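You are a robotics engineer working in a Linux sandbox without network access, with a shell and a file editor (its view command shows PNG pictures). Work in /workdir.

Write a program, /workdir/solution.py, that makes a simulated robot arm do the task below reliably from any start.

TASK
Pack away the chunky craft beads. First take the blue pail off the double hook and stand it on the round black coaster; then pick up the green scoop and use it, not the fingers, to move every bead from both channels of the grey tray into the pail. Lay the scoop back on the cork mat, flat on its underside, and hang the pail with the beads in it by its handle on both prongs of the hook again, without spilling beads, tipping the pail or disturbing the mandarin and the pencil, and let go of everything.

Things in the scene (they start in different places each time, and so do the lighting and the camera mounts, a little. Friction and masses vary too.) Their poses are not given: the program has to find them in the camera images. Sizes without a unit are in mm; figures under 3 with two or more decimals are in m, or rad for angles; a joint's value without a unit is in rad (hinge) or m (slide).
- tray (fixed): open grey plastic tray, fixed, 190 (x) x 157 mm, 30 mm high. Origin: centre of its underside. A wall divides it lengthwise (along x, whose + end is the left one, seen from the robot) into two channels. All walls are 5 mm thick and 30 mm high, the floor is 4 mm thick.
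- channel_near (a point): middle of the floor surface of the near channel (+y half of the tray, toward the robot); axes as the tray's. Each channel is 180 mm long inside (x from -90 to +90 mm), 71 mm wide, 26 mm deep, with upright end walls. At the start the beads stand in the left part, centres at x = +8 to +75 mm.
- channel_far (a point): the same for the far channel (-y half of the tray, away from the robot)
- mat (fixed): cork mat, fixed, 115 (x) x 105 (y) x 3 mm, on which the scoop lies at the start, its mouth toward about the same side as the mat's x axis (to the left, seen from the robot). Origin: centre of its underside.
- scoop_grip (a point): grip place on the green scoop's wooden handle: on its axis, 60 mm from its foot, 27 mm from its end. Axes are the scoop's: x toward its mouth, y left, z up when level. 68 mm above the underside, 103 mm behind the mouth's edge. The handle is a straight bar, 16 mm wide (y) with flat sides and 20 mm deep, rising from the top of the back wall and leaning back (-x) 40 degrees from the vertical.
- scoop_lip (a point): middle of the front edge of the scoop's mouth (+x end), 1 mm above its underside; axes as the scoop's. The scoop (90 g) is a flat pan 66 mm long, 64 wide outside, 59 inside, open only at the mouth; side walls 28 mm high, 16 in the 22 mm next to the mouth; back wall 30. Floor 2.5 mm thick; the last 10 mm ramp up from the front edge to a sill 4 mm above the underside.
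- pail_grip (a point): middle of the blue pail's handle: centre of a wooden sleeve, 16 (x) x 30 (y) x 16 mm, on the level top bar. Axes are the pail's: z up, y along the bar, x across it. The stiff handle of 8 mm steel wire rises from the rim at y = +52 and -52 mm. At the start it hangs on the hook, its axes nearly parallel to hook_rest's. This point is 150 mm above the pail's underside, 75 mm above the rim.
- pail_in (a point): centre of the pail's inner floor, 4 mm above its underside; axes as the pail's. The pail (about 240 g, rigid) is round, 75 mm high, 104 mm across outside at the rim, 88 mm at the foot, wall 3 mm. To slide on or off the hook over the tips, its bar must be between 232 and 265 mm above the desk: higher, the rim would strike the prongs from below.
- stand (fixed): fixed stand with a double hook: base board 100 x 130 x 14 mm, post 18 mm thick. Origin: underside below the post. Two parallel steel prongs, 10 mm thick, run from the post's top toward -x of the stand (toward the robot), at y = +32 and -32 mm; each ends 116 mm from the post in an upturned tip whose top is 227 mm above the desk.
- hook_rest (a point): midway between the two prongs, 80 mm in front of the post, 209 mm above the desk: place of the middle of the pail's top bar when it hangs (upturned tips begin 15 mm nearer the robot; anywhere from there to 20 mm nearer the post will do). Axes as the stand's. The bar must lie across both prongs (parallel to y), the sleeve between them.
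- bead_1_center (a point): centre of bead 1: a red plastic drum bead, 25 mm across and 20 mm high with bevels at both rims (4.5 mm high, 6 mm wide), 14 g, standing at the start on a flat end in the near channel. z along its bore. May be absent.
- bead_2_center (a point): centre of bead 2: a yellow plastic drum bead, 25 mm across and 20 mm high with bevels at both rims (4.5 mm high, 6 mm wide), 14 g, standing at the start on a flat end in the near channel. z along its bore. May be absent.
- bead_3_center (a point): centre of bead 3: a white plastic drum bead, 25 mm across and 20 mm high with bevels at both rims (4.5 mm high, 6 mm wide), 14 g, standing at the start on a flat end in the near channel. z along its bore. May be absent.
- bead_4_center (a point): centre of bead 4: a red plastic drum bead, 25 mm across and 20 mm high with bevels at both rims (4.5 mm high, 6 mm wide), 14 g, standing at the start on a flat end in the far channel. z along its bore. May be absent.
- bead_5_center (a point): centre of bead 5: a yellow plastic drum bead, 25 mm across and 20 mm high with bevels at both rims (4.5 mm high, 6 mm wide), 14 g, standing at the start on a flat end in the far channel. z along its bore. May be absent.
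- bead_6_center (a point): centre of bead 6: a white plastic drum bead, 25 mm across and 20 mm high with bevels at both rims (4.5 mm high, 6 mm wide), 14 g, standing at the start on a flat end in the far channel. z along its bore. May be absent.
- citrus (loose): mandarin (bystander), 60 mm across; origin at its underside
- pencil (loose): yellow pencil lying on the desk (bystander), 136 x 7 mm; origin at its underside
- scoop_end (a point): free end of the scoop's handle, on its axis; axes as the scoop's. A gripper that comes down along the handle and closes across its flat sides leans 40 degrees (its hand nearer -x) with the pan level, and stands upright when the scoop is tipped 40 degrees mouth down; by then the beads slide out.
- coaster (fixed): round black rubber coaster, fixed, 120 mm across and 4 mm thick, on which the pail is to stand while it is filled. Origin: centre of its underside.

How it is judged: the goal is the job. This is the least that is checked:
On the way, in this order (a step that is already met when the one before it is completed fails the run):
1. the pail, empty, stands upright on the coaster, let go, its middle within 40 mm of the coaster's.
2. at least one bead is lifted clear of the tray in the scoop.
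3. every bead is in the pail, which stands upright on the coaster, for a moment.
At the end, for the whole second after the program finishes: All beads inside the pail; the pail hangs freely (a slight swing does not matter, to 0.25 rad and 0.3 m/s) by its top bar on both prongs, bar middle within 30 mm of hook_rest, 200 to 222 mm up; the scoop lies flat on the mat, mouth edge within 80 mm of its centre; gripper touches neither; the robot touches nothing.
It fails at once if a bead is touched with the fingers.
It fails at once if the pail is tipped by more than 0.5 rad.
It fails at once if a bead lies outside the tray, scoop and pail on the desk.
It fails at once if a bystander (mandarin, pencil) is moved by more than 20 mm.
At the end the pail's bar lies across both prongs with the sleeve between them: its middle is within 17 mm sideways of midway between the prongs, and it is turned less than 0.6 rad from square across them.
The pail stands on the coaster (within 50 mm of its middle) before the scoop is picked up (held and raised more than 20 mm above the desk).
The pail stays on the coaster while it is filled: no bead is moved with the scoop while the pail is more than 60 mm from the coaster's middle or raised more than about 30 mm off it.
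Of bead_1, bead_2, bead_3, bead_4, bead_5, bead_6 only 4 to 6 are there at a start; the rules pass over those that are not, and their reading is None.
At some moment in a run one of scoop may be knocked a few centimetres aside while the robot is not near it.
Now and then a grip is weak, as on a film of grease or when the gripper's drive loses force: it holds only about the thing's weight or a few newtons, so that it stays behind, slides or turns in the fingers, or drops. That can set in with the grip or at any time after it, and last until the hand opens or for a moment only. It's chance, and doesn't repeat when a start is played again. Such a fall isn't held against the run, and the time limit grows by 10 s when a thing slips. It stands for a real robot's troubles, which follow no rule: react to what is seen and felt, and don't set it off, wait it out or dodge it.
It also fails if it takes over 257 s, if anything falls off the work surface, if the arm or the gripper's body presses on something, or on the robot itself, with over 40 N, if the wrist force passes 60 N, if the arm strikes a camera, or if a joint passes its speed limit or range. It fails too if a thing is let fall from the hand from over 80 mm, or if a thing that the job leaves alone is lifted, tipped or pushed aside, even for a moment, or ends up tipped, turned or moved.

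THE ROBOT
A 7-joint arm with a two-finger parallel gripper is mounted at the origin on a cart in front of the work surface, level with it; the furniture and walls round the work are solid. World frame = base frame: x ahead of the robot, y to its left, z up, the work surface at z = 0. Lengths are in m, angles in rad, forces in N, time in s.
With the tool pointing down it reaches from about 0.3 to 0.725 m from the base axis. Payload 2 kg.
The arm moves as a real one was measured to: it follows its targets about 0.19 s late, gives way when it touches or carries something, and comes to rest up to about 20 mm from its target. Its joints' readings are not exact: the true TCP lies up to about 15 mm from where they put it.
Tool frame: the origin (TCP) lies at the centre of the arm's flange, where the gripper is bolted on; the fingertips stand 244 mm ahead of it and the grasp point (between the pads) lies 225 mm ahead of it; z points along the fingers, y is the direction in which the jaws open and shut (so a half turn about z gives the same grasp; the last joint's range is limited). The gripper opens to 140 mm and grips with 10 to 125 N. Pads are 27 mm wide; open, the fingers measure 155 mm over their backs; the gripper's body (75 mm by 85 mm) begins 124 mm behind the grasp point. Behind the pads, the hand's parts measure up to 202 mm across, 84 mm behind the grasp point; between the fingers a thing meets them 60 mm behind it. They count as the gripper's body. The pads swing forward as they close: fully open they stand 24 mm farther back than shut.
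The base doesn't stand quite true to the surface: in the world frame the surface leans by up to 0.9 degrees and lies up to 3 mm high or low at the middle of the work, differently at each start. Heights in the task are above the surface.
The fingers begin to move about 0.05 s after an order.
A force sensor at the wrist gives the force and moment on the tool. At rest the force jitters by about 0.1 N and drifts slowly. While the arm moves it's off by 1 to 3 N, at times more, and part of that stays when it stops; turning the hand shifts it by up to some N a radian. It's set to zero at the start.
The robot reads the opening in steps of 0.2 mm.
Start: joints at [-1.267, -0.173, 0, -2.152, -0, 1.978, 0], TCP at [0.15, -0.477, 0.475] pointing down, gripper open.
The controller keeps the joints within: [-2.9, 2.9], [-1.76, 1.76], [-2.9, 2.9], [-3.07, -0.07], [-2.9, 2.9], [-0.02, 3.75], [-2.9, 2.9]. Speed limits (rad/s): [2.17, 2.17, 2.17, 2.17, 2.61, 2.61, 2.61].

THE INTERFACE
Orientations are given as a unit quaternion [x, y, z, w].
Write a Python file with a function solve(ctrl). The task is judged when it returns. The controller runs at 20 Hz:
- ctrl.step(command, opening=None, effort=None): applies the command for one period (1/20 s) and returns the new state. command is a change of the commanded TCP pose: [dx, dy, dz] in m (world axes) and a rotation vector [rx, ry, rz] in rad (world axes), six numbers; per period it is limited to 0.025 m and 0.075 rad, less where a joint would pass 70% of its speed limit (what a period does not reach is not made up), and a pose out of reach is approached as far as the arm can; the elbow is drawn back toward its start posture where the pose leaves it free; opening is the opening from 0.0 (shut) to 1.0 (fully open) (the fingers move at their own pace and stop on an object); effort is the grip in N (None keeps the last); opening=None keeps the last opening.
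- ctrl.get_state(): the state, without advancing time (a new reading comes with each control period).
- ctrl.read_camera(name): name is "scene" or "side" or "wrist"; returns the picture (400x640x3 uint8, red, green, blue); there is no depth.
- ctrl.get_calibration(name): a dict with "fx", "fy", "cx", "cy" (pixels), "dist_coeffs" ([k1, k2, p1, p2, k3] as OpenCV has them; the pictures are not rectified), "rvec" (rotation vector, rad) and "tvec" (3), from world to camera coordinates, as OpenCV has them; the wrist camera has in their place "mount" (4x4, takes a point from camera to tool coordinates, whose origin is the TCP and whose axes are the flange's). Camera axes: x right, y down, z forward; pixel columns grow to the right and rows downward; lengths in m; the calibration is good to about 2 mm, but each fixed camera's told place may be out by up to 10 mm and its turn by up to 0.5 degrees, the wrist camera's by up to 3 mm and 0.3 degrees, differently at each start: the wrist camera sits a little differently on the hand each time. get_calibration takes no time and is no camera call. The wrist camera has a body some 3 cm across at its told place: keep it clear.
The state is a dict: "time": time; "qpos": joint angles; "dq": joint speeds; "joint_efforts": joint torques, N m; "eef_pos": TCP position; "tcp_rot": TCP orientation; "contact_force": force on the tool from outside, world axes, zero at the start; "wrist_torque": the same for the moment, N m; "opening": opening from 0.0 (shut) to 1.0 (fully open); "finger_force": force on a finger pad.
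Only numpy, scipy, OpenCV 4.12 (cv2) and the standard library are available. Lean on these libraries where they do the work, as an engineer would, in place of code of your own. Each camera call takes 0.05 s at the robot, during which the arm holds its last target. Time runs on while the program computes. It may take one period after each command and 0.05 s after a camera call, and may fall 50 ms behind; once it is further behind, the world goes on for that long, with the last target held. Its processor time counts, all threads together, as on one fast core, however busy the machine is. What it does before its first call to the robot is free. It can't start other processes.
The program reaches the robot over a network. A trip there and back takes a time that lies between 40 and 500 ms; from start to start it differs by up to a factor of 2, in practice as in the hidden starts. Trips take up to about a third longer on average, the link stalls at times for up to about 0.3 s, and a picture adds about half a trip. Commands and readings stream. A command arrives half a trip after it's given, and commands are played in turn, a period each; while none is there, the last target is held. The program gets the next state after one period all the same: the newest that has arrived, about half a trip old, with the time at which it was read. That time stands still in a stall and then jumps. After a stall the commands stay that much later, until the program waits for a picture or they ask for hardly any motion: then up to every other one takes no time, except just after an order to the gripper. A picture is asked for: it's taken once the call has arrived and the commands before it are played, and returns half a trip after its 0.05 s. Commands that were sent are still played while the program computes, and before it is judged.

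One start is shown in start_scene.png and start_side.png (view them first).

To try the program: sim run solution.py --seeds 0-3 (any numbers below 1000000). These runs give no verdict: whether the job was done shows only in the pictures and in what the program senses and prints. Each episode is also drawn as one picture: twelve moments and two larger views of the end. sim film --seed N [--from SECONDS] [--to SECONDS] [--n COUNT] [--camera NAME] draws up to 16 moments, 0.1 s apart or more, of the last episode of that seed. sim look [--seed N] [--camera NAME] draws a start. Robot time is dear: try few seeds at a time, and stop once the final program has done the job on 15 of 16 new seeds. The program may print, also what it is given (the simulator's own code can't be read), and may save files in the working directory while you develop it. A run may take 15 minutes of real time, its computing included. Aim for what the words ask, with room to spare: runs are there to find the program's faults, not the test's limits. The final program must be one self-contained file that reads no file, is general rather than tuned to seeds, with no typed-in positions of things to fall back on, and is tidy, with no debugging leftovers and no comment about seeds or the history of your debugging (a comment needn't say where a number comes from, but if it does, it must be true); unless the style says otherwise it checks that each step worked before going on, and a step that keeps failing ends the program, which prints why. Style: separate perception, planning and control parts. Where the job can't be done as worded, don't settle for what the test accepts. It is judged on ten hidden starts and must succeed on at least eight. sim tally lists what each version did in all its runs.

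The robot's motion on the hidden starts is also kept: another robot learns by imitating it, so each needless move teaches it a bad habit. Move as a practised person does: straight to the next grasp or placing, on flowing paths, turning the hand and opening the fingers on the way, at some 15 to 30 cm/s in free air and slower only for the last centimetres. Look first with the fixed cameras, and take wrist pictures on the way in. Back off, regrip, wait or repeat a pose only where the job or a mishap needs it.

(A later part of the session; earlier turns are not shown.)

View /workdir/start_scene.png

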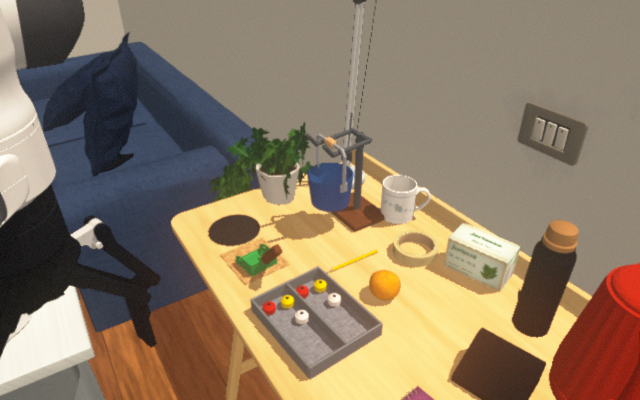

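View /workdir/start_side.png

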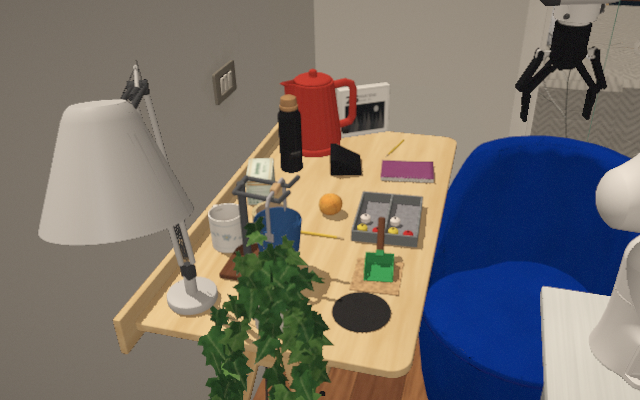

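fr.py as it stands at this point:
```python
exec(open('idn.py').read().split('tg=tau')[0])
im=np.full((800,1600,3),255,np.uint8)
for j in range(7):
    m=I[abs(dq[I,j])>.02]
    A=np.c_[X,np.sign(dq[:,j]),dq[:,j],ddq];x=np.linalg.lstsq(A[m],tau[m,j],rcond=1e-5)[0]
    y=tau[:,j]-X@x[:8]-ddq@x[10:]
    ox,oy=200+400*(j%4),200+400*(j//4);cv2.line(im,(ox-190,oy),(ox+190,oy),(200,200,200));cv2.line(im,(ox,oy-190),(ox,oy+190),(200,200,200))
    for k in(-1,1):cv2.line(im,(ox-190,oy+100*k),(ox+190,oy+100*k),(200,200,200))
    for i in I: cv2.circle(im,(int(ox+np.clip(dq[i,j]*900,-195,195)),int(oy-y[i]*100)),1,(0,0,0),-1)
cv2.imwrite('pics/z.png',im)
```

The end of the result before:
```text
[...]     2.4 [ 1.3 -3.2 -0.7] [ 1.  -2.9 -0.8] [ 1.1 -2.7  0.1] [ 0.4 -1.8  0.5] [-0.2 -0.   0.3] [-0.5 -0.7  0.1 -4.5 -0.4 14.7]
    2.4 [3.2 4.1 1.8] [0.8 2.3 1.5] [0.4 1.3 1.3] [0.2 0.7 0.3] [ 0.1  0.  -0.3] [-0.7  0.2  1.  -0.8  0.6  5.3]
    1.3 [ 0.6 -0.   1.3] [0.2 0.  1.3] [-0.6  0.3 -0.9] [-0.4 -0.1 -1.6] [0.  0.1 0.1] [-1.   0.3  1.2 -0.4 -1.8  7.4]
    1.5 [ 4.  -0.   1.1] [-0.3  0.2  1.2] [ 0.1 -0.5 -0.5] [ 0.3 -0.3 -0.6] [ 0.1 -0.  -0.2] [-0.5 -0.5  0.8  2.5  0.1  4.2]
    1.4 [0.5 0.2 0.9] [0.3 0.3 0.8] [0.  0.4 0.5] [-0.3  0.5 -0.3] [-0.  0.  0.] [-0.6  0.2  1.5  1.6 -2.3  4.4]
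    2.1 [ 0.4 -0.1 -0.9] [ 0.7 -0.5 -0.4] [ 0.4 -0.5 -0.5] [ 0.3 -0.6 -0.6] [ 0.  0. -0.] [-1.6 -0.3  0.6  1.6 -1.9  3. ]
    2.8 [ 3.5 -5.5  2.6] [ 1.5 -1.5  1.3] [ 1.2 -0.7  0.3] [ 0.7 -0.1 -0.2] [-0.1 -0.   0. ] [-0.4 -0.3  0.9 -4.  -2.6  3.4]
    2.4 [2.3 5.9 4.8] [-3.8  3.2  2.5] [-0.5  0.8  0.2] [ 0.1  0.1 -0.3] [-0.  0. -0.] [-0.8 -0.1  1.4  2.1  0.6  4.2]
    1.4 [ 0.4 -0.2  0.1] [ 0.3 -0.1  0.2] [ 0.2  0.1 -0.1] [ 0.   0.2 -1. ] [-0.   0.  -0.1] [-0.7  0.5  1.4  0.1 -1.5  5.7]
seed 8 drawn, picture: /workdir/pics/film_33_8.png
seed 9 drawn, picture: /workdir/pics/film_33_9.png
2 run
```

```bash
cd /workdir; cat > src/1_perception.py <<'E'

# ===================================================================== perception

class Shape:
    """A thing's edges, round bars and convex solids, given in mm in its own frame."""

    def __init__(self, spacing=5.0):
        self.spacing = spacing
        self.points, self.tangents = np.zeros((0, 3)), np.zeros((0, 3))
        self.radii = np.zeros(0)  # signed offset from a bar's axis to its outline
        self.solids = []

    def _add(self, points, tangents, radii=0.0):
        self.points = np.vstack([self.points, points * MM])
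        self.tangents = np.vstack([self.tangents, np.broadcast_to(tangents, points.shape)])
        self.radii = np.r_[self.radii, np.broadcast_to(radii, len(points)) * MM]

    def line(self, a, b, radii=(0, 0)):
        a, b = np.array(a, float), np.array(b, float)
        count = max(1, round(norm(b - a) / self.spacing))
        u = (np.arange(count) + 0.5) / count
        self._add(a + np.outer(u, b - a), (b - a) / norm(b - a), np.interp(u, [0, 1], radii))

    def chain(self, *points):
        for a, b in zip(points, points[1:]):
            self.line(a, b)

    def rectangle(self, x0, x1, y0, y1, z):
        self.chain((x0, y0, z), (x1, y0, z), (x1, y1, z), (x0, y1, z), (x0, y0, z))

    def circle(self, radius, z):
        a = np.linspace(0, 2 * np.pi, round(2 * np.pi * radius / self.spacing), endpoint=False)
        self._add(np.c_[radius * np.cos(a), radius * np.sin(a), z + 0 * a], np.c_[-np.sin(a), np.cos(a), 0 * a])

    def solid(self, points):
        planes = np.unique(ConvexHull(np.array(points, float) * MM).equations.round(6), axis=0)
        self.solids.append(planes + [0, 0, 0, 0.4 * MM])

    def block(self, xs, ys, zs):
        self.solid(list(product(xs, ys, zs)))

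    def bar(self, a, b, radius, end_radius=None):
        radii = np.array([radius, end_radius or radius])
        self.line(a, b, radii)
        self.line(a, b, -radii)
        u, v = np.linalg.svd([np.subtract(b, a)])[2][1:]
        angles = np.linspace(0, 2 * np.pi, 12 if radius > 20 else 6, endpoint=False)
        self.solid([p + r * (u * np.cos(t) + v * np.sin(t)) for p, r in zip((a, b), radii) for t in angles])

    def hides(self, eye, points):
        """Which points a solid hides from the eye (all in the shape's frame)."""
        hidden = np.zeros(len(points), bool)
        for planes in self.solids:
            at_point = points @ planes[:, :3].T + planes[:, 3]
            slope = planes[:, :3] @ eye + planes[:, 3] - at_point + 1e-12
            crossing = -at_point / slope
            enter = np.where(slope < 0, crossing, 0).max(1).clip(0)
            hidden |= enter < np.where(slope > 0, crossing, 1).min(1).clip(None, 1)
        return hidden

    def outline(self, T, view, others=()):
        """Edge points seen in a view, in the shape's frame, and their normals in the picture."""
        eye = transform(inv(T), view.eye)
        across = np.cross(self.tangents, eye - self.points)
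        points = self.points + across * (self.radii / (norm(across, axis=1) + 1e-9))[:, None]
        world = transform(T, points)
        seen = ~self.hides(eye, points)
        for shape, place in (*others, *view.obstacles):
            seen &= ~shape.hides(transform(inv(place), view.eye), transform(inv(place), world))
        pixels = view.project(world)
        along = view.project(transform(T, points + MM * self.tangents)) - pixels
        length = norm(along, axis=1)
        seen &= view.contains(pixels) & (length > 0.3 * np.median(length))
        return points[seen], (along[:, ::-1] * [1, -1])[seen] / length[seen, None]


def tray_shape():
    s = Shape(7)
    s.rectangle(-95, 95, -78.5, 78.5, 30)
    s.rectangle(-95, 95, -78.5, 78.5, 0)
    for x, y in product((-95, 95), (-78.5, 78.5)):
        s.line((x, y, 0), (x, y, 30))
    for z, side in product((4, 30), (-1, 1)):
        s.rectangle(-90, 90, 2.5 * side, 73.5 * side, z)
    s.block((-95, 95), (-78.5, 78.5), (0, 4))
    for x in (-95, 90):
        s.block((x, x + 5), (-78.5, 78.5), (0, 30))
    for y in (-78.5, -2.5, 73.5):
        s.block((-95, 95), (y, y + 5), (0, 30))
    return s


def scoop_shape():
    """Origin: on the underside, below the middle of the mouth's edge."""
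    s = Shape(3)
    s.line((0, -30, 1), (0, 30, 1))
    s.line((-66, -32, 0), (-66, 32, 0))
    s.block((-66, -2), (-32, 32), (0, 2.5))
    s.block((-66, -63.5), (-32, 32), (0, 30))
    foot, axis, depth = np.array([-64.4, 0, 22]), np.array([-.643, 0, .766]), np.array([.766, 0, .643])
    corners = []
    for side in (-1, 1):
        y = 32 * side
        s.chain((-66, y, 0), (0, y, 0), (0, y, 16), (-22, y, 16))
        s.chain((-22, y, 28), (-66, y, 28), (-66, y, 0))
        s.line((-66, y, 30), (-66, 11 * side, 30))
        s.block((-66, -22), (y, 29.5 * side), (0, 28))
        s.block((-66, 0), (y, 29.5 * side), (0, 16))
        for face in (-1, 1):
            corner = foot + 9.3 * face * depth + [0, 7.3 * side, 0]
            s.line(corner + 20 * axis, corner + 84 * axis)
            corners += [corner, corner + 87 * axis]
    s.solid(corners)
    return s


def pail_shape():
    s = Shape(5)
    s.circle(52, 75)
    s.circle(44, 0)
    s.bar((0, 0, 0), (0, 0, 75), 44, 52)
    s.bar((0, -14, 150), (0, 14, 150), 8.5)
    for side in (-1, 1):
        s.line((-6, 15 * side, 150), (6, 15 * side, 150))
        s.bar((0, 15 * side, 150), (0, 40 * side, 150), 4)
        s.bar((0, 40 * side, 150), (0, 52 * side, 135), 4)
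        s.bar((0, 52 * side, 135), (0, 52 * side, 78), 4)
    return s


def stand_shape():
    s = Shape(6)
    s.rectangle(-50, 50, -65, 65, 14)
    s.rectangle(-50, 50, -65, 65, 0)
    s.block((-50, 50), (-65, 65), (0, 14))
    s.block((-9, 9), (-9, 9), (14, 200))
    for x, y in product((-9, 9), (-9, 9)):
        s.line((x, y, 20), (x, y, 190))
    s.bar((0, -32, 200), (0, 32, 200), 6)
    s.spacing = 3
    for y in (-32, 32):
        s.bar((0, y, 200), (-95, y, 200), 5)
        s.bar((-95, y, 200), (-116, y, 222), 5)
    return s


def coaster_shape():
    s = Shape(5)
    s.circle(60, 3)
    return s


def mat_shape():
    s = Shape(4)
    s.rectangle(-57.5, 57.5, -52.5, 52.5, 2)
    return s


def hand_shape(width):
    """What the fingers hide from the wrist camera at a given opening, in the tool frame."""
    s = Shape()
    half, tip = width / MM / 2, 246 - 24 * (width / 0.14) ** 2
    for side in (-1, 1):
        pad = list(product((-15, 15), (side * (half - 1.5), side * (half + 10)), (tip, tip - 65)))
        s.solid(pad)
        s.solid(list(product((-20, 20), (side * (half + 4), side * (half + 30)), (tip - 55,)))
                + list(product((-24, 24), (0, side * 70), (105,))))
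    return s


TRAY, SCOOP, PAIL, STAND = tray_shape(), scoop_shape(), pail_shape(), stand_shape()
COASTER, MAT = coaster_shape(), mat_shape()


class View:
    """A picture, freed of distortion, and the camera that took it."""

    def __init__(self, picture, calibration, placement, obstacles=()):
        c = calibration
        self.focal, self.centre = np.array([c["fx"], c["fy"]]), np.array([c["cx"], c["cy"]])
        K = np.array([[c["fx"], 0, c["cx"]], [0, c["fy"], c["cy"]], [0, 0, 1]])
        maps = cv2.initUndistortRectifyMap(K, np.array(c["dist_coeffs"]), None, K, picture.shape[1::-1], cv2.CV_32FC1)
        picture = cv2.remap(picture, *maps, cv2.INTER_CUBIC, borderMode=cv2.BORDER_REPLICATE)
        self.colour = cv2.GaussianBlur(picture.astype(np.float32), (0, 0), 0.6)
        self.dx = cv2.Scharr(self.colour, -1, 1, 0, scale=1 / 32)
        self.dy = cv2.Scharr(self.colour, -1, 0, 1, scale=1 / 32)
        self.eye, self.from_world = placement[:3, 3], inv(placement)
        self.obstacles = obstacles
        self._edge_maps = None

    def project(self, points):
        p = transform(self.from_world, points)
        return p[..., :2] / np.maximum(p[..., 2:], 0.02) * self.focal + self.centre

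    def contains(self, pixels):
        return ((pixels > 3) & (pixels < np.array(self.colour.shape[1::-1]) - 4)).all(-1)

    def sample(self, pixels, image=None):
        return cv2.remap(self.colour if image is None else image, pixels.astype(np.float32), None, cv2.INTER_LINEAR)

    def edge_maps(self):
        """For eight directions, how near each pixel is to an edge that faces that way."""
        if self._edge_maps is None:
            gx, gy = edge_contrast(self.dx, self.colour), edge_contrast(self.dy, self.colour)
            xx, xy, yy = (cv2.transform(a * b, np.ones((1, 3))) for a, b in ((gx, gx), (gx, gy), (gy, gy)))
            total = xx + yy + 1e-9
            strength = np.minimum(np.sqrt(total), 1)
            cos2, sin2 = (xx - yy) / total, 2 * xy / total
            self._edge_maps = np.array([
                cv2.GaussianBlur(strength * np.maximum(cos2 * float(np.cos(a)) + sin2 * float(np.sin(a)), 0) ** 3, (0, 0), 1.2)
                for a in np.arange(8) * np.pi / 4])
        return self._edge_maps


def edge_contrast(gradient, colour):
    """Gradient scaled so that a clear edge gives 1; a change of hue counts more than a shadow."""
    level = cv2.transform(colour, np.ones((3, 3))) + 45
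    shading = cv2.transform(gradient, np.ones((3, 3))) / level
    return 40 * (gradient - shading * (colour + 15)) / level + 3.5 * shading


def search(shape, views, guess, reach, turn=0.0, lift=0.0, others=(), step=4 * MM):
    """The pose near a guess (+-reach, +-turn, +-lift) whose outline lies best on edges."""
    def span(half, stride):
        return np.arange(-round(half / stride), round(half / stride) + 1) * stride

    shifts = np.array(list(product(span(reach, step), span(reach, step), span(lift, 2 * step))), np.float32)
    turn_step = 1.3 * step / norm(shape.points[:, :2], axis=1).max()
    best, best_score = guess, -1.0
    for angle in span(turn, turn_step):
        if angle == -round(turn / turn_step) * turn_step or round(angle / turn_step) % 4 == 0:
            outlines = [shape.outline(displaced(guess, [0, 0, 0, 0, 0, angle]), v, others) for v in views]
            base_angle = angle
        T = displaced(guess, [0, 0, 0, 0, 0, angle])
        score, count = np.zeros(len(shifts)), 0
        for view, (points, normals) in zip(views, outlines):
            every = max(1, len(points) // 90)
            facing = np.round(np.arctan2(normals[::every, 1], normals[::every, 0]) * 8 / np.pi).astype(int) % 8
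            centre = transform(view.from_world @ T, points[::every]).astype(np.float32).T
            p = centre[:, None] + (view.from_world[:3, :3].astype(np.float32) @ shifts.T)[:, :, None]
            maps = view.edge_maps()
            u, v = ((p[k] / p[2] * float(view.focal[k]) + float(view.centre[k] + 0.5)).astype(np.int32)
                    .clip(0, maps.shape[2 - k] - 1) for k in (0, 1))
            score += maps[facing, v, u].sum(1)
            count += len(facing)
        score /= count + 10
        if score.max() > best_score:
            best, best_score = displaced(T, np.r_[shifts[score.argmax()], 0, 0, 0]), score.max()
    return best


def nearest_edges(view, pixels, normals, window):
    """Along each normal, the distance to the likeliest edge within reach, and its strength."""
    s = np.arange(-np.ceil(1.5 * window) - 1, np.ceil(1.5 * window) + 1.1, 0.5)
    line = pixels[:, None] + s[None, :, None] * normals[:, None]
    dx, dy = view.sample(line, view.dx), view.sample(line, view.dy)
    across = (dx * normals[:, :1, None] + dy * normals[:, 1:, None]).astype(np.float32)
    size = norm(across, axis=2)
    aligned = size ** 2 / ((dx ** 2 + dy ** 2).sum(2) + 1e-6)
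    strength = np.minimum(norm(edge_contrast(across, view.sample(line)), axis=2), 1) * aligned ** 2
    peak = (size[:, 1:-1] > size[:, :-2]) & (size[:, 1:-1] >= size[:, 2:])
    strength[:, 1:-1] *= peak
    k = 1 + np.argmax((strength * np.exp(-0.5 * (s / window) ** 2))[:, 1:-1], axis=1)
    rows = np.arange(len(k))
    before, at, after = size[rows, k - 1], size[rows, k], size[rows, k + 1]
    fraction = np.clip((after - before) / np.maximum(4 * at - 2 * before - 2 * after, 1e-6), -0.5, 0.5)
    return s[k] + 0.5 * fraction, strength[rows, k]


def refine(shape, views, guess, sigma, others=(), windows=(3, 3, 2, 2, 1.5, 1.5, 1.5)):
    """Fit a pose to the edges near a guess.

    sigma says how far the guess is trusted, in the shape's axes (three in mm, three in degrees).
    Returns the pose and the share of the outline that lies on edges.
    """
    sigma = np.array(sigma) * np.repeat([MM, DEG], 3)
    T, support = guess, 0.0
    for i, window in enumerate(windows):
        if i % 4 == 0:
            outlines = [shape.outline(T, view, others) for view in views]
        rows, gaps, strengths = [], [], []
        for view, (points, normals) in zip(views, outlines):
            if len(points) == 0:
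                continue
            pixels = view.project(transform(T, points))
            gap, strength = nearest_edges(view, pixels, normals, window)
            rows.append(np.array([((view.project(transform(T @ from_vector(d), points)) - pixels) * normals).sum(1)
                                  for d in 1e-4 * np.eye(6)]).T / 1e-4)
            gaps.append(gap)
            strengths.append(strength)
        if not rows:
            break
        A, gap, strength = np.vstack(rows), np.concatenate(gaps), np.concatenate(strengths)
        moved, change = difference(inv(guess) @ T, np.eye(4)), np.zeros(6)
        for _ in range(3):
            weight = 0.5 * strength / (1 + ((gap - A @ change) / (0.6 * window)) ** 2) ** 2
            change = np.linalg.solve(A.T * weight @ A + np.diag(sigma ** -2), A.T @ (weight * gap) - moved / sigma ** 2)
        T = T @ from_vector(change)
        support = np.mean((abs(gap - A @ change) < 1.2) & (strength > 0.25))
    return T, support


# Colour tests, on red-green-blue arrays.
def is_green(c):
    r, g, b = np.moveaxis(c, -1, 0)
    return (g > 1.25 * r) & (g > r + 15) & (g > 1.2 * b) & (b > 0.85 * r)


def is_blue(c):
    r, g, b = np.moveaxis(c, -1, 0)
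    return (b > r + 8) & (b > g + 5)


def is_grey(c):
    return (c.max(-1) - c.min(-1) < 0.27 * c.max(-1) + 8) & (c.max(-1) > 45) & (c[..., 0] > 0.9 * c[..., 2])


def is_dark(c):
    return (c.max(-1) < 105) & (c[..., 0] > 0.9 * c[..., 2]) & (c[..., 0] > 0.85 * c[..., 1])


def is_desk(c):
    r, g, b = np.moveaxis(c, -1, 0)
    return (r > 1.25 * b) & (g > 0.68 * r) & (g < r) & (r > 70)


GRID_STEP = 5 * MM
GRID = np.stack(np.meshgrid(np.arange(0.2, 0.95, GRID_STEP), np.arange(-0.7, 0.7, GRID_STEP), indexing="ij"), -1)


def find_patch(views, test, height, radius, backdrop=is_desk):
    """Centre of the round patch within the arm's reach that passes a colour test in all views."""
    plane = np.dstack([GRID, np.full(GRID.shape[:2], height)])
    colours = [view.sample(view.project(plane)) for view in views]
    inside = np.all([test(c) for c in colours], axis=0).astype(np.float32)
    around = np.any([backdrop(c) for c in colours], axis=0).astype(np.float32)
    half = round(1.7 * radius / GRID_STEP)
    distance = np.hypot(*np.mgrid[-half:half + 1, -half:half + 1]) * GRID_STEP
    disc, ring = 1.0 * (distance < radius), 1.0 * ((distance > 1.2 * radius) & (distance < 1.7 * radius))
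    filled = cv2.filter2D(inside, -1, disc / disc.sum())
    score = filled * (0.2 + cv2.filter2D(around, -1, ring / ring.sum())) * (1.2 - cv2.filter2D(inside, -1, ring / ring.sum()))
    best = np.unravel_index(score.argmax(), score.shape)
    return GRID[best] if filled[best] > 0.3 else None


LEFTWARD = 90 * DEG          # the tray, the mat and the scoop point about this way
HANGING = pose(x=-0.080, z=0.059)  # the pail in the stand's frame
ON_DESK = (20, 20, 6, 0.5, 0.5, 10)


def locate(name, shape, views, guess, reach, turn, lift=0.0, others=(), sigma=ON_DESK, least=0.3):
    T, support = refine(shape, views, search(shape, views, guess, reach, turn, lift, others), sigma, others)
    if support < least:
        raise Failure(f"cannot make out the {name}")
    DBG(name, shape, views, T, support, others)
    return T


def patch_pose(name, views, test, height, radius, z=0.0, yaw=0.0):
    centre = find_patch(views, test, height, radius)
    if centre is None:
        raise Failure(f"cannot see the {name}")
    return pose(*centre, z, yaw)


def survey(scene, side):
    """Poses of all things at the start, from the two fixed cameras."""
    both = [scene, side]
    tray = patch_pose("tray", both, is_grey, 0.02, 0.08, yaw=LEFTWARD)
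    tray = locate("tray", TRAY, [scene], tray, 0.024, 20 * DEG)
    coaster = patch_pose("coaster", both, is_dark, 0.004, 0.058)
    coaster = locate("coaster", COASTER, [scene], coaster, 0.02, 0)
    scoop = patch_pose("scoop", both, is_green, 0.012, 0.03, 0.003, LEFTWARD) @ pose(x=0.033)
    scoop = locate("scoop", SCOOP, [side], scoop, 0.024, 35 * DEG)
    mat = locate("mat", MAT, [side], scoop @ pose(x=-0.033, z=-0.003), 0.024, 25 * DEG, others=[(SCOOP, scoop)])
    pail = patch_pose("pail", [scene], is_blue, 0.1, 0.05, z=HANGING[2, 3])
    pail = locate("pail", PAIL, [scene], pail, 0.032, 30 * DEG)
    stand = locate("stand", STAND, [scene], pail @ inv(HANGING), 0.028, 20 * DEG, others=[(PAIL, pail)])
    return dict(tray=tray, coaster=coaster, scoop=scoop, mat=mat, pail=pail, stand=stand)


def fixed_view(picture, calibration):
    return View(picture, calibration, inv(from_vector(np.r_[calibration["tvec"], calibration["rvec"]])))


def wrist_view(picture, calibration, tcp, width):
    return View(picture, calibration, tcp @ calibration["mount"], [(hand_shape(width), tcp)])

E
cat > dbg.py <<'E'
FITS=[]
def DBG(name,shape,views,T,support,others=()): FITS.append((name,shape,views,T,support,others))
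def draw(f,size=320,k=0):
    name,shape,views,T,support,others=f;v=views[k];p,n=shape.outline(T,v,others);px=v.project(transform(T,p))
    if len(px)==0: return np.zeros((size,size,3),np.uint8)
    c=(px.max(0)+px.min(0))/2;h=(px.max(0)-px.min(0)).max()*.6+4;s=size/2/h
    im=cv2.warpAffine(v.colour,np.array([[s,0,size/2-s*c[0]],[0,s,size/2-s*c[1]]]),(size,size),flags=cv2.INTER_CUBIC)
    im=(255*(im.clip(0,255)/255)**.75).astype(np.uint8)[:,:,::-1].copy()
    for q in (px-c)*s+size/2: cv2.circle(im,(int(q[0]*4),int(q[1]*4)),5,(255,0,255),-1,cv2.LINE_AA,2)
    cv2.putText(im,'%s %.2f'%(name,support),(2,14),0,.5,(255,255,0),1);return im
def sheet(fits,cols,size=320,fn='pics/z.png'):
    ims=[draw(f,size) for f in fits];ims+=[0*ims[0]]*(-len(ims)%cols)
    cv2.imwrite(fn,np.vstack([np.hstack(ims[i:i+cols]) for i in range(0,len(ims),cols)]))
def fmt(T): return np.r_[T[:3,3]*1e3,Rotation.from_matrix(T[:3,:3]).as_euler('ZYX',degrees=True)].round(1)
E
cat > lib.py <<'E'
import pickle,glob,time,sys
exec(''.join(open(f).read() for f in sorted(glob.glob('src/*.py')))+open('dbg.py').read())
np.set_printoptions(precision=1,suppress=True,linewidth=220);cv2.setNumThreads(1)
def load():
    fs=sorted(glob.glob('d/g_*.pkl'),key=lambda f:int(f.split('_')[1]))
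    return [pickle.load(open(f,'rb')) for f in fs]
def tcp_of(s):
    T=np.eye(4);T[:3,:3]=Rotation.from_quat(s['tcp_rot']).as_matrix();T[:3,3]=s['eef_pos'];return T
E
cat > p1.py <<'E'
from lib import *
for d in load():
    t=time.process_time();n=len(FITS)
    try: w=survey(fixed_view(d['scene'],d['scene_c']),fixed_view(d['side'],d['side_c']))
    except Failure as e: print(e);continue
    print(round(time.process_time()-t,2),*['%s%s%.2f'%(f[0][:2],fmt(f[3])[:4].round().astype(int),f[4]) for f in FITS[n:]])
sheet(FITS[:24],6)
E
OMP_NUM_THREADS=1 python3 p1.py
```

View /workdir/pics/z.png

```text
0.51 tr[ 507 -340   -4   96]0.47 co[526  28  -3  -2]1.00 sc[512 -73   0 108]0.90 ma[ 536 -104   -4  115]0.50 pa[711 -78  56   1]0.83 st[785 -81   0   0]0.64
cannot see the scoop
0.47 tr[ 496 -329   -7   83]0.50 co[502  14  -4  -4]1.00 sc[501 -73   0  92]0.88 ma[ 507 -102    2   98]0.92 pa[714 -64  52 -14]0.81 st[790 -75  -9 -14]0.66
0.51 tr[ 496 -302   -3   92]0.75 co[529  31   1   0]1.00 sc[528 -51   2  99]0.94 ma[531 -86  -1  85]0.94 pa[712 -76  56  -9]0.82 st[787 -87  -3 -10]0.62
0.72 tr[ 513 -314   -5   82]0.72 co[549  26  -2   2]1.00 sc[507 -60  -2  76]0.91 ma[505 -98  -1  79]0.95 pa[710 -77  56  -3]0.77 st[787 -82  -5  -2]0.61
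0.69 tr[ 500 -302    3   93]0.75 co[521  40   0   0]1.00 sc[478 -60  -2 116]0.91 ma[504 -91  -2 102]0.86 pa[716 -98  56  -2]0.79 st[ 786 -102   -2   -2]0.57
0.57 tr[ 512 -320   -7  100]0.51 co[510  26   1   0]0.99 sc[512 -57   0  85]0.95 ma[518 -97   0  96]0.82 pa[710 -64  62  -2]0.79 st[786 -66   4  -2]0.70
0.48 tr[ 499 -321   -3   85]0.75 co[504  34   0   0]1.00 sc[521 -64   4 107]0.94 ma[521 -96   2  96]0.95 pa[ 712 -101   54   -4]0.88 st[ 787 -102   -4   -4]0.65
cannot see the scoop
cannot see the scoop
cannot make out the coaster
0.45 tr[ 494 -336   -4   84]0.53 co[517   6  -2  10]1.00 sc[546 -80   3 110]0.92 ma[ 582 -132    0  108]0.36 pa[700 -83  51   2]0.72 st[774 -82  -3   5]0.63
cannot make out the mat
0.74 tr[ 502 -335   -1   89]0.49 co[503  20  -2   1]1.00 sc[545 -79  -1  75]0.91 ma[ 524 -137   -5   79]0.45 pa[715 -89  56 -11]0.85 st[ 786 -101   -2   -9]0.68
cannot see the scoop
0.55 tr[ 510 -322   -5   91]0.71 co[550  25   0   0]1.00 sc[500 -46  -2  88]0.86 ma[486 -90  -7  90]0.91 pa[713 -85  55  -8]0.81 st[787 -92  -5  -9]0.66
0.55 tr[ 510 -340   -2   93]0.45 co[546  22  -3   0]1.00 sc[487 -66   1  84]0.87 ma[ 493 -100    2   78]0.95 pa[713 -95  56   0]0.77 st[789 -90  -4   2]0.70
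0.55 tr[ 494 -312    6   85]0.64 co[503  28   0   0]1.00 sc[486 -73   1 101]0.93 ma[ 511 -118   -3  106]0.48 pa[721 -86  54 -10]0.84 st[ 791 -107    0  -12]0.65
cannot see the scoop
0.53 tr[ 505 -313   -6   87]0.75 co[534  35  -2   2]1.00 sc[532 -57  -2  84]0.87 ma[532 -88  -1  86]0.97 pa[700 -61  54 -13]0.82 st[780 -74  -9 -13]0.68
0.55 tr[ 506 -344    2   89]0.49 co[526  24  -2   1]1.00 sc[503 -92   0 106]0.94 ma[ 536 -145   -3  105]0.39 pa[711 -95  60  -6]0.83 st[ 784 -106    6   -6]0.69
0.65 tr[ 512 -322    4   93]0.52 co[539  31   2   0]1.00 sc[512 -73   0  98]0.95 ma[523 -96  -2 104]0.85 pa[716 -52  64  -6]0.81 st[790 -58   3  -6]0.66
cannot make out the mat
cannot see the scoop
```

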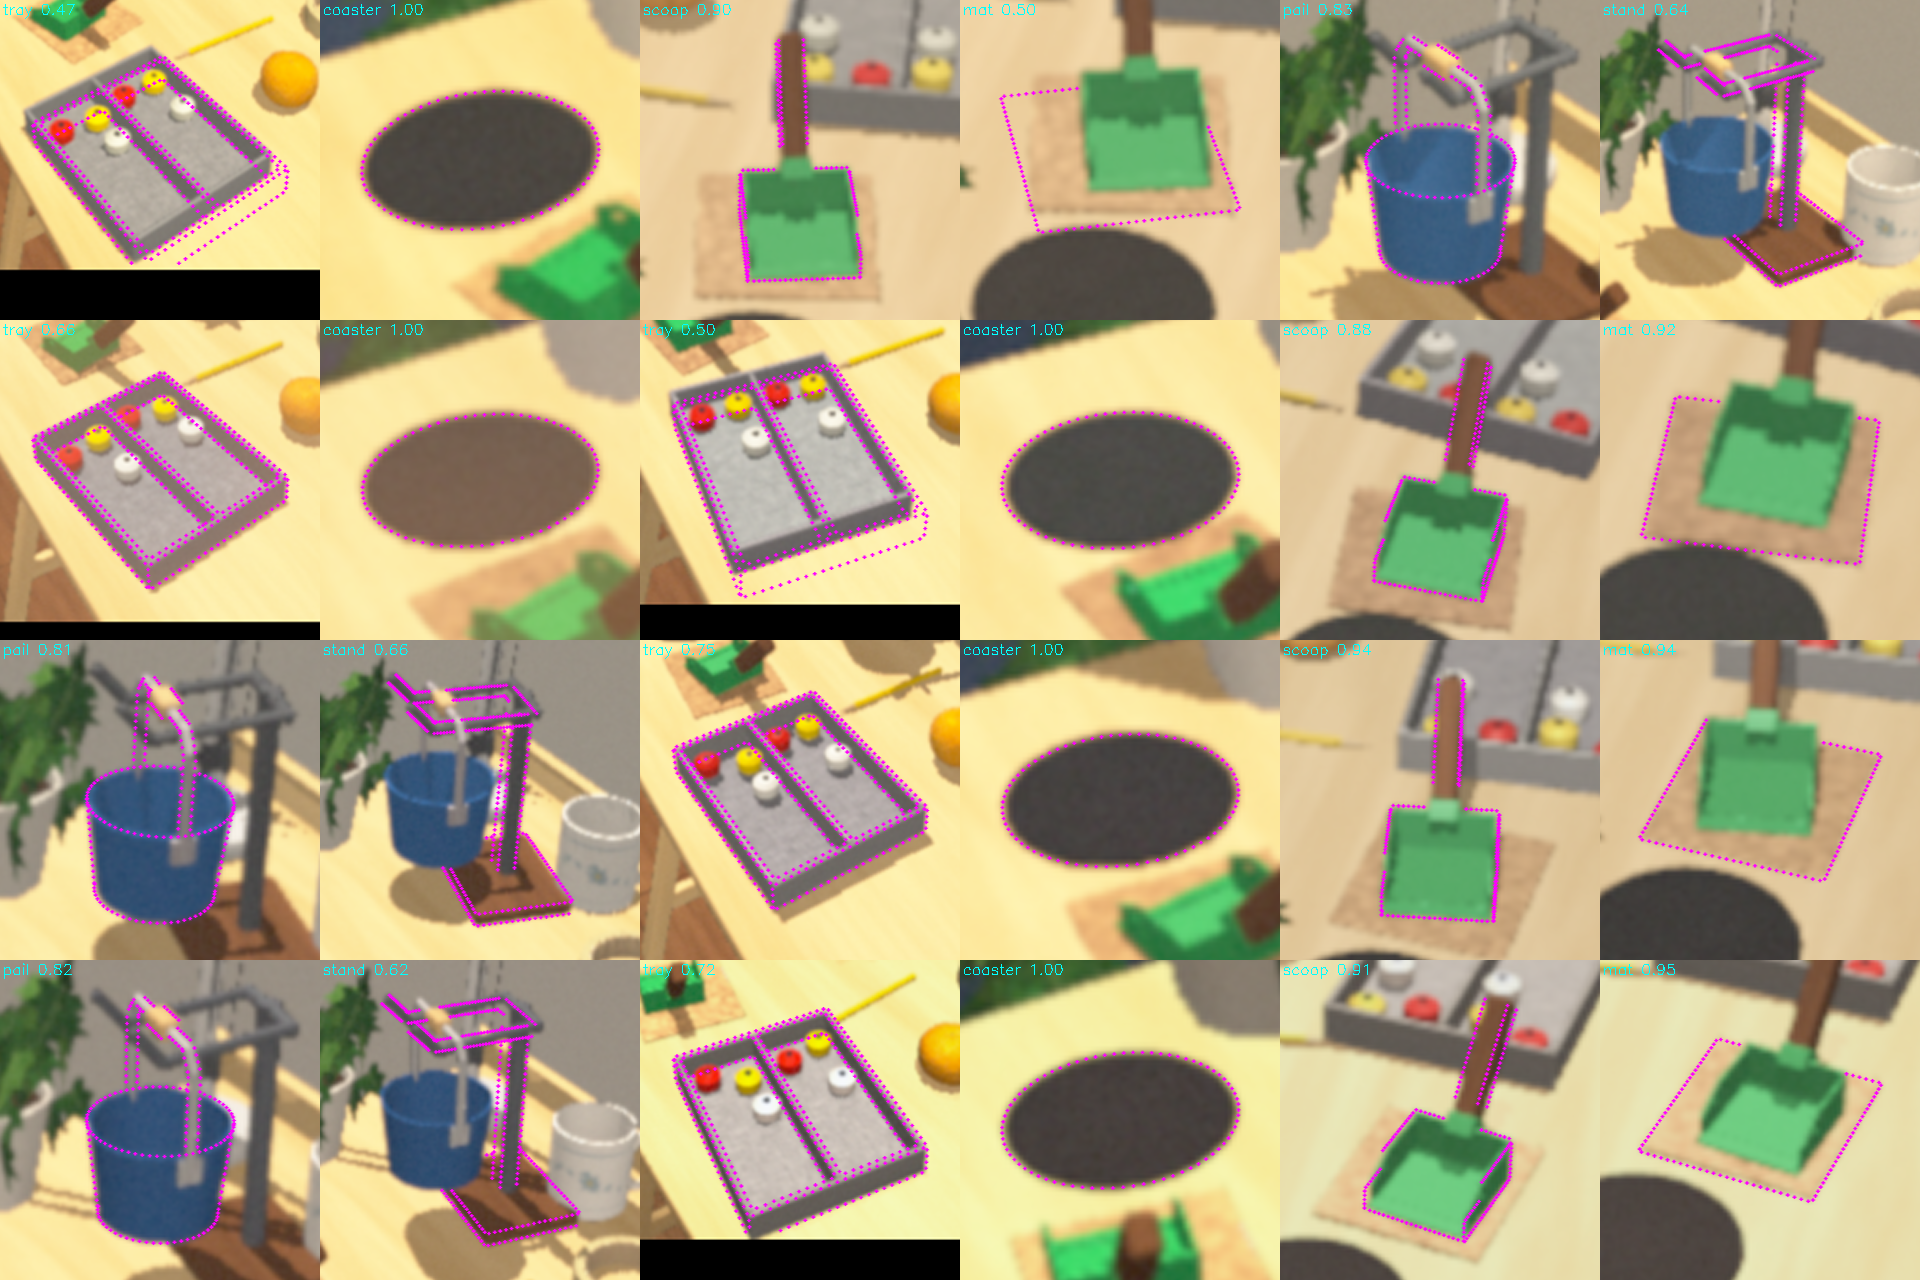

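```bash
cd /workdir; python3 - <<'E'
s=open('src/1_perception.py').read()
def rep(a,b):
    global s
    assert a in s,a
    s=s.replace(a,b)
rep("return (g > 1.25 * r) & (g > r + 15) & (g > 1.2 * b) & (b > 0.85 * r)","return (g > r + 5) & (2 * g - r - b > 0.3 * g + 10)")
rep("(c.max(-1) < 105) & (c[..., 0] > 0.9 * c[..., 2]) & (c[..., 0] > 0.85 * c[..., 1])","(c[..., 1] < 95) & (c[..., 0] > 0.9 * c[..., 2]) & (c[..., 0] > 0.85 * c[..., 1]) & (c[..., 0] < c[..., 2] + 55)")
rep("c.max(-1) - c.min(-1) < 0.27 * c.max(-1) + 8","c.max(-1) - c.min(-1) < 0.25 * c.max(-1) + 18")
rep("strength = np.minimum(np.sqrt(total), 1)","strength = total / (total + 0.1)")
rep("    return GRID[best] if filled[best] > 0.3 else None","""    if filled[best] < 0.25:
        return None
    centre, cells = GRID[best], GRID[inside > 0]
    for _ in range(3):
        centre = cells[norm(cells - centre, axis=1) < 1.4 * radius].mean(0)
    return centre""")
rep('''[scene], tray, 0.024, 20 * DEG)''','''[scene], tray, 0.032, 20 * DEG)''')
rep('''    scoop = patch_pose(''','''    side.shift(coaster[:3, 3] - locate("coaster", COASTER, [side], coaster, 0.032, 0)[:3, 3])
    scoop = patch_pose(''')
rep("SCOOP, [side], scoop, 0.024","SCOOP, both, scoop, 0.024")
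rep("MAT, [side], scoop @ pose(x=-0.033, z=-0.003), 0.024, 25 * DEG","MAT, both, scoop @ pose(x=-0.033, z=-0.003), 0.06, 40 * DEG")
rep('''    def project(self''','''    def shift(self, offset):
        """Correct the camera's place."""
        self.eye, self.from_world = self.eye + offset, self.from_world @ pose(*-offset)

    def project(self''')
rep("""    for angle in span(turn, turn_step):
        if angle == -round(turn / turn_step) * turn_step or round(angle / turn_step) % 4 == 0:
            outlines = [shape.outline(displaced(guess, [0, 0, 0, 0, 0, angle]), v, others) for v in views]
            base_angle = angle
        T = displaced(guess, [0, 0, 0, 0, 0, angle])
""","""    for i, angle in enumerate(span(turn, turn_step)):
        T = displaced(guess, [0, 0, 0, 0, 0, angle])
        if i % 3 == 0:
            outlines = [shape.outline(T, view, others) for view in views]
""")
rep("s.bar((0, 40 * side, 150), (0, 52 * side, 135), 4)\n        s.bar((0, 52 * side, 135)","s.bar((0, 40 * side, 150), (0, 52 * side, 137), 4)\n        s.bar((0, 52 * side, 137)")
open('src/1_perception.py','w').write(s)
E
sed -i 's/sheet(FITS\[:24\],6)/sheet([f for f in FITS if f[0] in("mat","stand")],8,240)/' p1.py;OMP_NUM_THREADS=1 python3 p1.py
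```

View /workdir/pics/z.png

```text
0.86 tr[ 505 -318   -4   96]0.70 co[525  27  -2   4]1.00 co[519  19  -4   5]1.00 sc[518 -65   1 108]0.87 ma[ 537 -105   -4  103]0.88 pa[711 -78  56   1]0.82 st[785 -81   0   0]0.64
0.84 tr[ 500 -324    4   96]0.66 co[551  39   4   4]1.00 co[541  47   2  15]0.88 sc[522 -69   4 104]0.83 ma[535 -90   1  93]0.88 pa[717 -80  63 -13]0.77 st[ 789 -103    7  -15]0.63
0.86 tr[ 499 -307   -8   83]0.69 co[500  11  -2 -11]1.00 co[507  16  -1 -11]1.00 sc[494 -74   3  92]0.80 ma[ 501 -109    0   99]0.89 pa[715 -63  52 -14]0.81 st[790 -74  -9 -14]0.65
0.84 tr[ 496 -302   -3   92]0.75 co[529  32   1   0]1.00 co[543  41   0 -10]0.95 sc[514 -62   2  99]0.84 ma[517 -98  -2  85]0.92 pa[712 -75  56  -9]0.81 st[788 -86  -3 -10]0.62
0.83 tr[ 513 -314   -5   82]0.72 co[550  26  -2  -2]1.00 co[552  25  -3  -1]0.81 sc[505 -56   1  76]0.85 ma[ 504 -102   -5   79]0.89 pa[710 -76  56  -4]0.77 st[789 -79  -7  -3]0.65
0.83 tr[ 500 -301    3   93]0.75 co[521  41   0   0]1.00 co[528  36  -2   5]0.89 sc[471 -52   3 116]0.88 ma[498 -86  -1 102]0.89 pa[715 -98  56  -1]0.79 st[ 785 -104    0   -1]0.69
0.87 tr[ 508 -305   -5  100]0.61 co[510  26   1   0]0.99 co[508  13   1   0]1.00 sc[514 -40   4  85]0.81 ma[521 -86   0  97]0.88 pa[711 -64  62  -2]0.78 st[786 -65   3  -2]0.70
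0.84 tr[ 499 -321   -3   85]0.75 co[504  34   0   0]1.00 co[510  34   0   0]1.00 sc[515 -67   2 108]0.86 ma[ 516 -101   -2   96]0.92 pa[ 712 -101   55   -4]0.87 st[ 787 -102   -4   -4]0.65
0.83 tr[ 524 -320   -2   97]0.72 co[532  12  -3  -3]1.00 co[521  -1   0  -3]1.00 sc[513 -79   2  74]0.89 ma[ 512 -105   -2   80]0.93 pa[719 -92  55  -1]0.80 st[794 -90  -2   3]0.63
0.82 tr[ 497 -306    3   94]0.64 co[519  35  -1   0]1.00 co[521  47  -2 -10]1.00 sc[528 -37   1  74]0.78 ma[527 -84  -1  78]0.81 pa[717 -76  56  -8]0.79 st[788 -92  -1  -9]0.65
0.83 tr[ 506 -298    1   90]0.67 co[556  45   4   1]1.00 co[547  48   3   1]0.77 sc[497 -43   6  80]0.78 ma[500 -83   1  89]0.83 pa[727 -87  60 -10]0.81 st[ 796 -103    6  -11]0.61
0.84 tr[ 497 -315   -6   84]0.70 co[517   6  -2  10]1.00 co[545  20   0  10]0.95 sc[518 -91   4 109]0.86 ma[ 518 -119   -1  105]0.78 pa[700 -83  51   2]0.72 st[774 -82  -3   5]0.63
0.93 tr[ 516 -321   -4   88]0.69 co[544   7  -5   5]0.99 co[548  10  -4   5]0.99 sc[494 -72  -1 102]0.88 ma[ 497 -100   -6  103]0.72 pa[ 718 -100   59   -6]0.62 st[ 793 -102   -4   -1]0.72
0.98 tr[ 502 -310   -1   89]0.70 co[503  20  -2   1]1.00 co[499   9  -2   1]1.00 sc[548 -65   1  74]0.82 ma[ 533 -104   -4   85]0.79 pa[716 -88  55 -11]0.83 st[ 786 -100   -2   -9]0.67
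0.96 tr[ 500 -300   -1   94]0.75 co[525  39   1   0]1.00 co[536  35   0   0]0.93 sc[515 -46   4  83]0.83 ma[509 -84  -1  92]0.81 pa[713 -48  60  -6]0.84 st[783 -59   6  -6]0.65
0.95 tr[ 510 -322   -5   91]0.70 co[550  25   0   0]1.00 co[543  38  -2   2]0.81 sc[506 -56   2  87]0.83 ma[ 492 -101   -3   90]0.86 pa[714 -85  55  -8]0.81 st[787 -92  -5  -9]0.66
0.96 tr[ 509 -316   -2   93]0.66 co[546  22  -3  -2]1.00 co[548   3  -1  -2]0.93 sc[484 -45   1  84]0.85 ma[491 -86  -2  78]0.93 pa[713 -95  56   0]0.76 st[790 -89  -5   2]0.69
0.87 tr[ 494 -312    5   85]0.64 co[503  28   0   0]1.00 co[498   5   0   0]1.00 sc[490 -48   2 101]0.84 ma[506 -93  -2  98]0.80 pa[720 -87  55 -10]0.85 st[ 791 -107    1  -12]0.65
0.98 tr[ 514 -323   -1   99]0.72 co[513  17  -1   1]1.00 co[507  26  -4   5]1.00 sc[505 -56   1  98]0.85 ma[520 -98  -2  91]0.94 pa[724 -68  56 -12]0.78 st[797 -86   0 -13]0.63
1.0 tr[ 505 -313   -6   87]0.76 co[534  35  -2  -3]1.00 co[558  36  -2  -3]0.84 sc[509 -56   1  84]0.81 ma[510 -92  -4  86]0.96 pa[701 -60  53 -12]0.82 st[780 -73  -9 -13]0.67
0.97 tr[ 508 -323   -1   89]0.67 co[526  24  -2  -2]1.00 co[533  23  -1  -2]1.00 sc[495 -86   3 106]0.83 ma[ 493 -108   -2   97]0.86 pa[712 -94  59  -6]0.83 st[ 784 -106    7   -6]0.69
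0.97 tr[ 508 -308   12   93]0.72 co[539  31   2   0]1.00 co[522  24   1  -8]0.96 sc[528 -63   5  98]0.88 ma[539 -88   0 104]0.78 pa[717 -51  63  -6]0.80 st[791 -58   2  -7]0.66
0.85 tr[ 506 -319    2   93]0.63 co[522  24   0   0]1.00 co[524  21  -1   1]1.00 sc[526 -69   5 100]0.89 ma[527 -99  -2  98]0.74 pa[717 -61  59 -13]0.83 st[787 -84   6 -14]0.68
0.9 tr[ 493 -318   -9   90]0.73 co[518  21  -2  12]1.00 co[524  26  -3  12]0.97 sc[538 -69   2  77]0.85 ma[524 -98  -1  79]0.82 pa[698 -93  52  -7]0.77 st[774 -98  -9  -7]0.65
```

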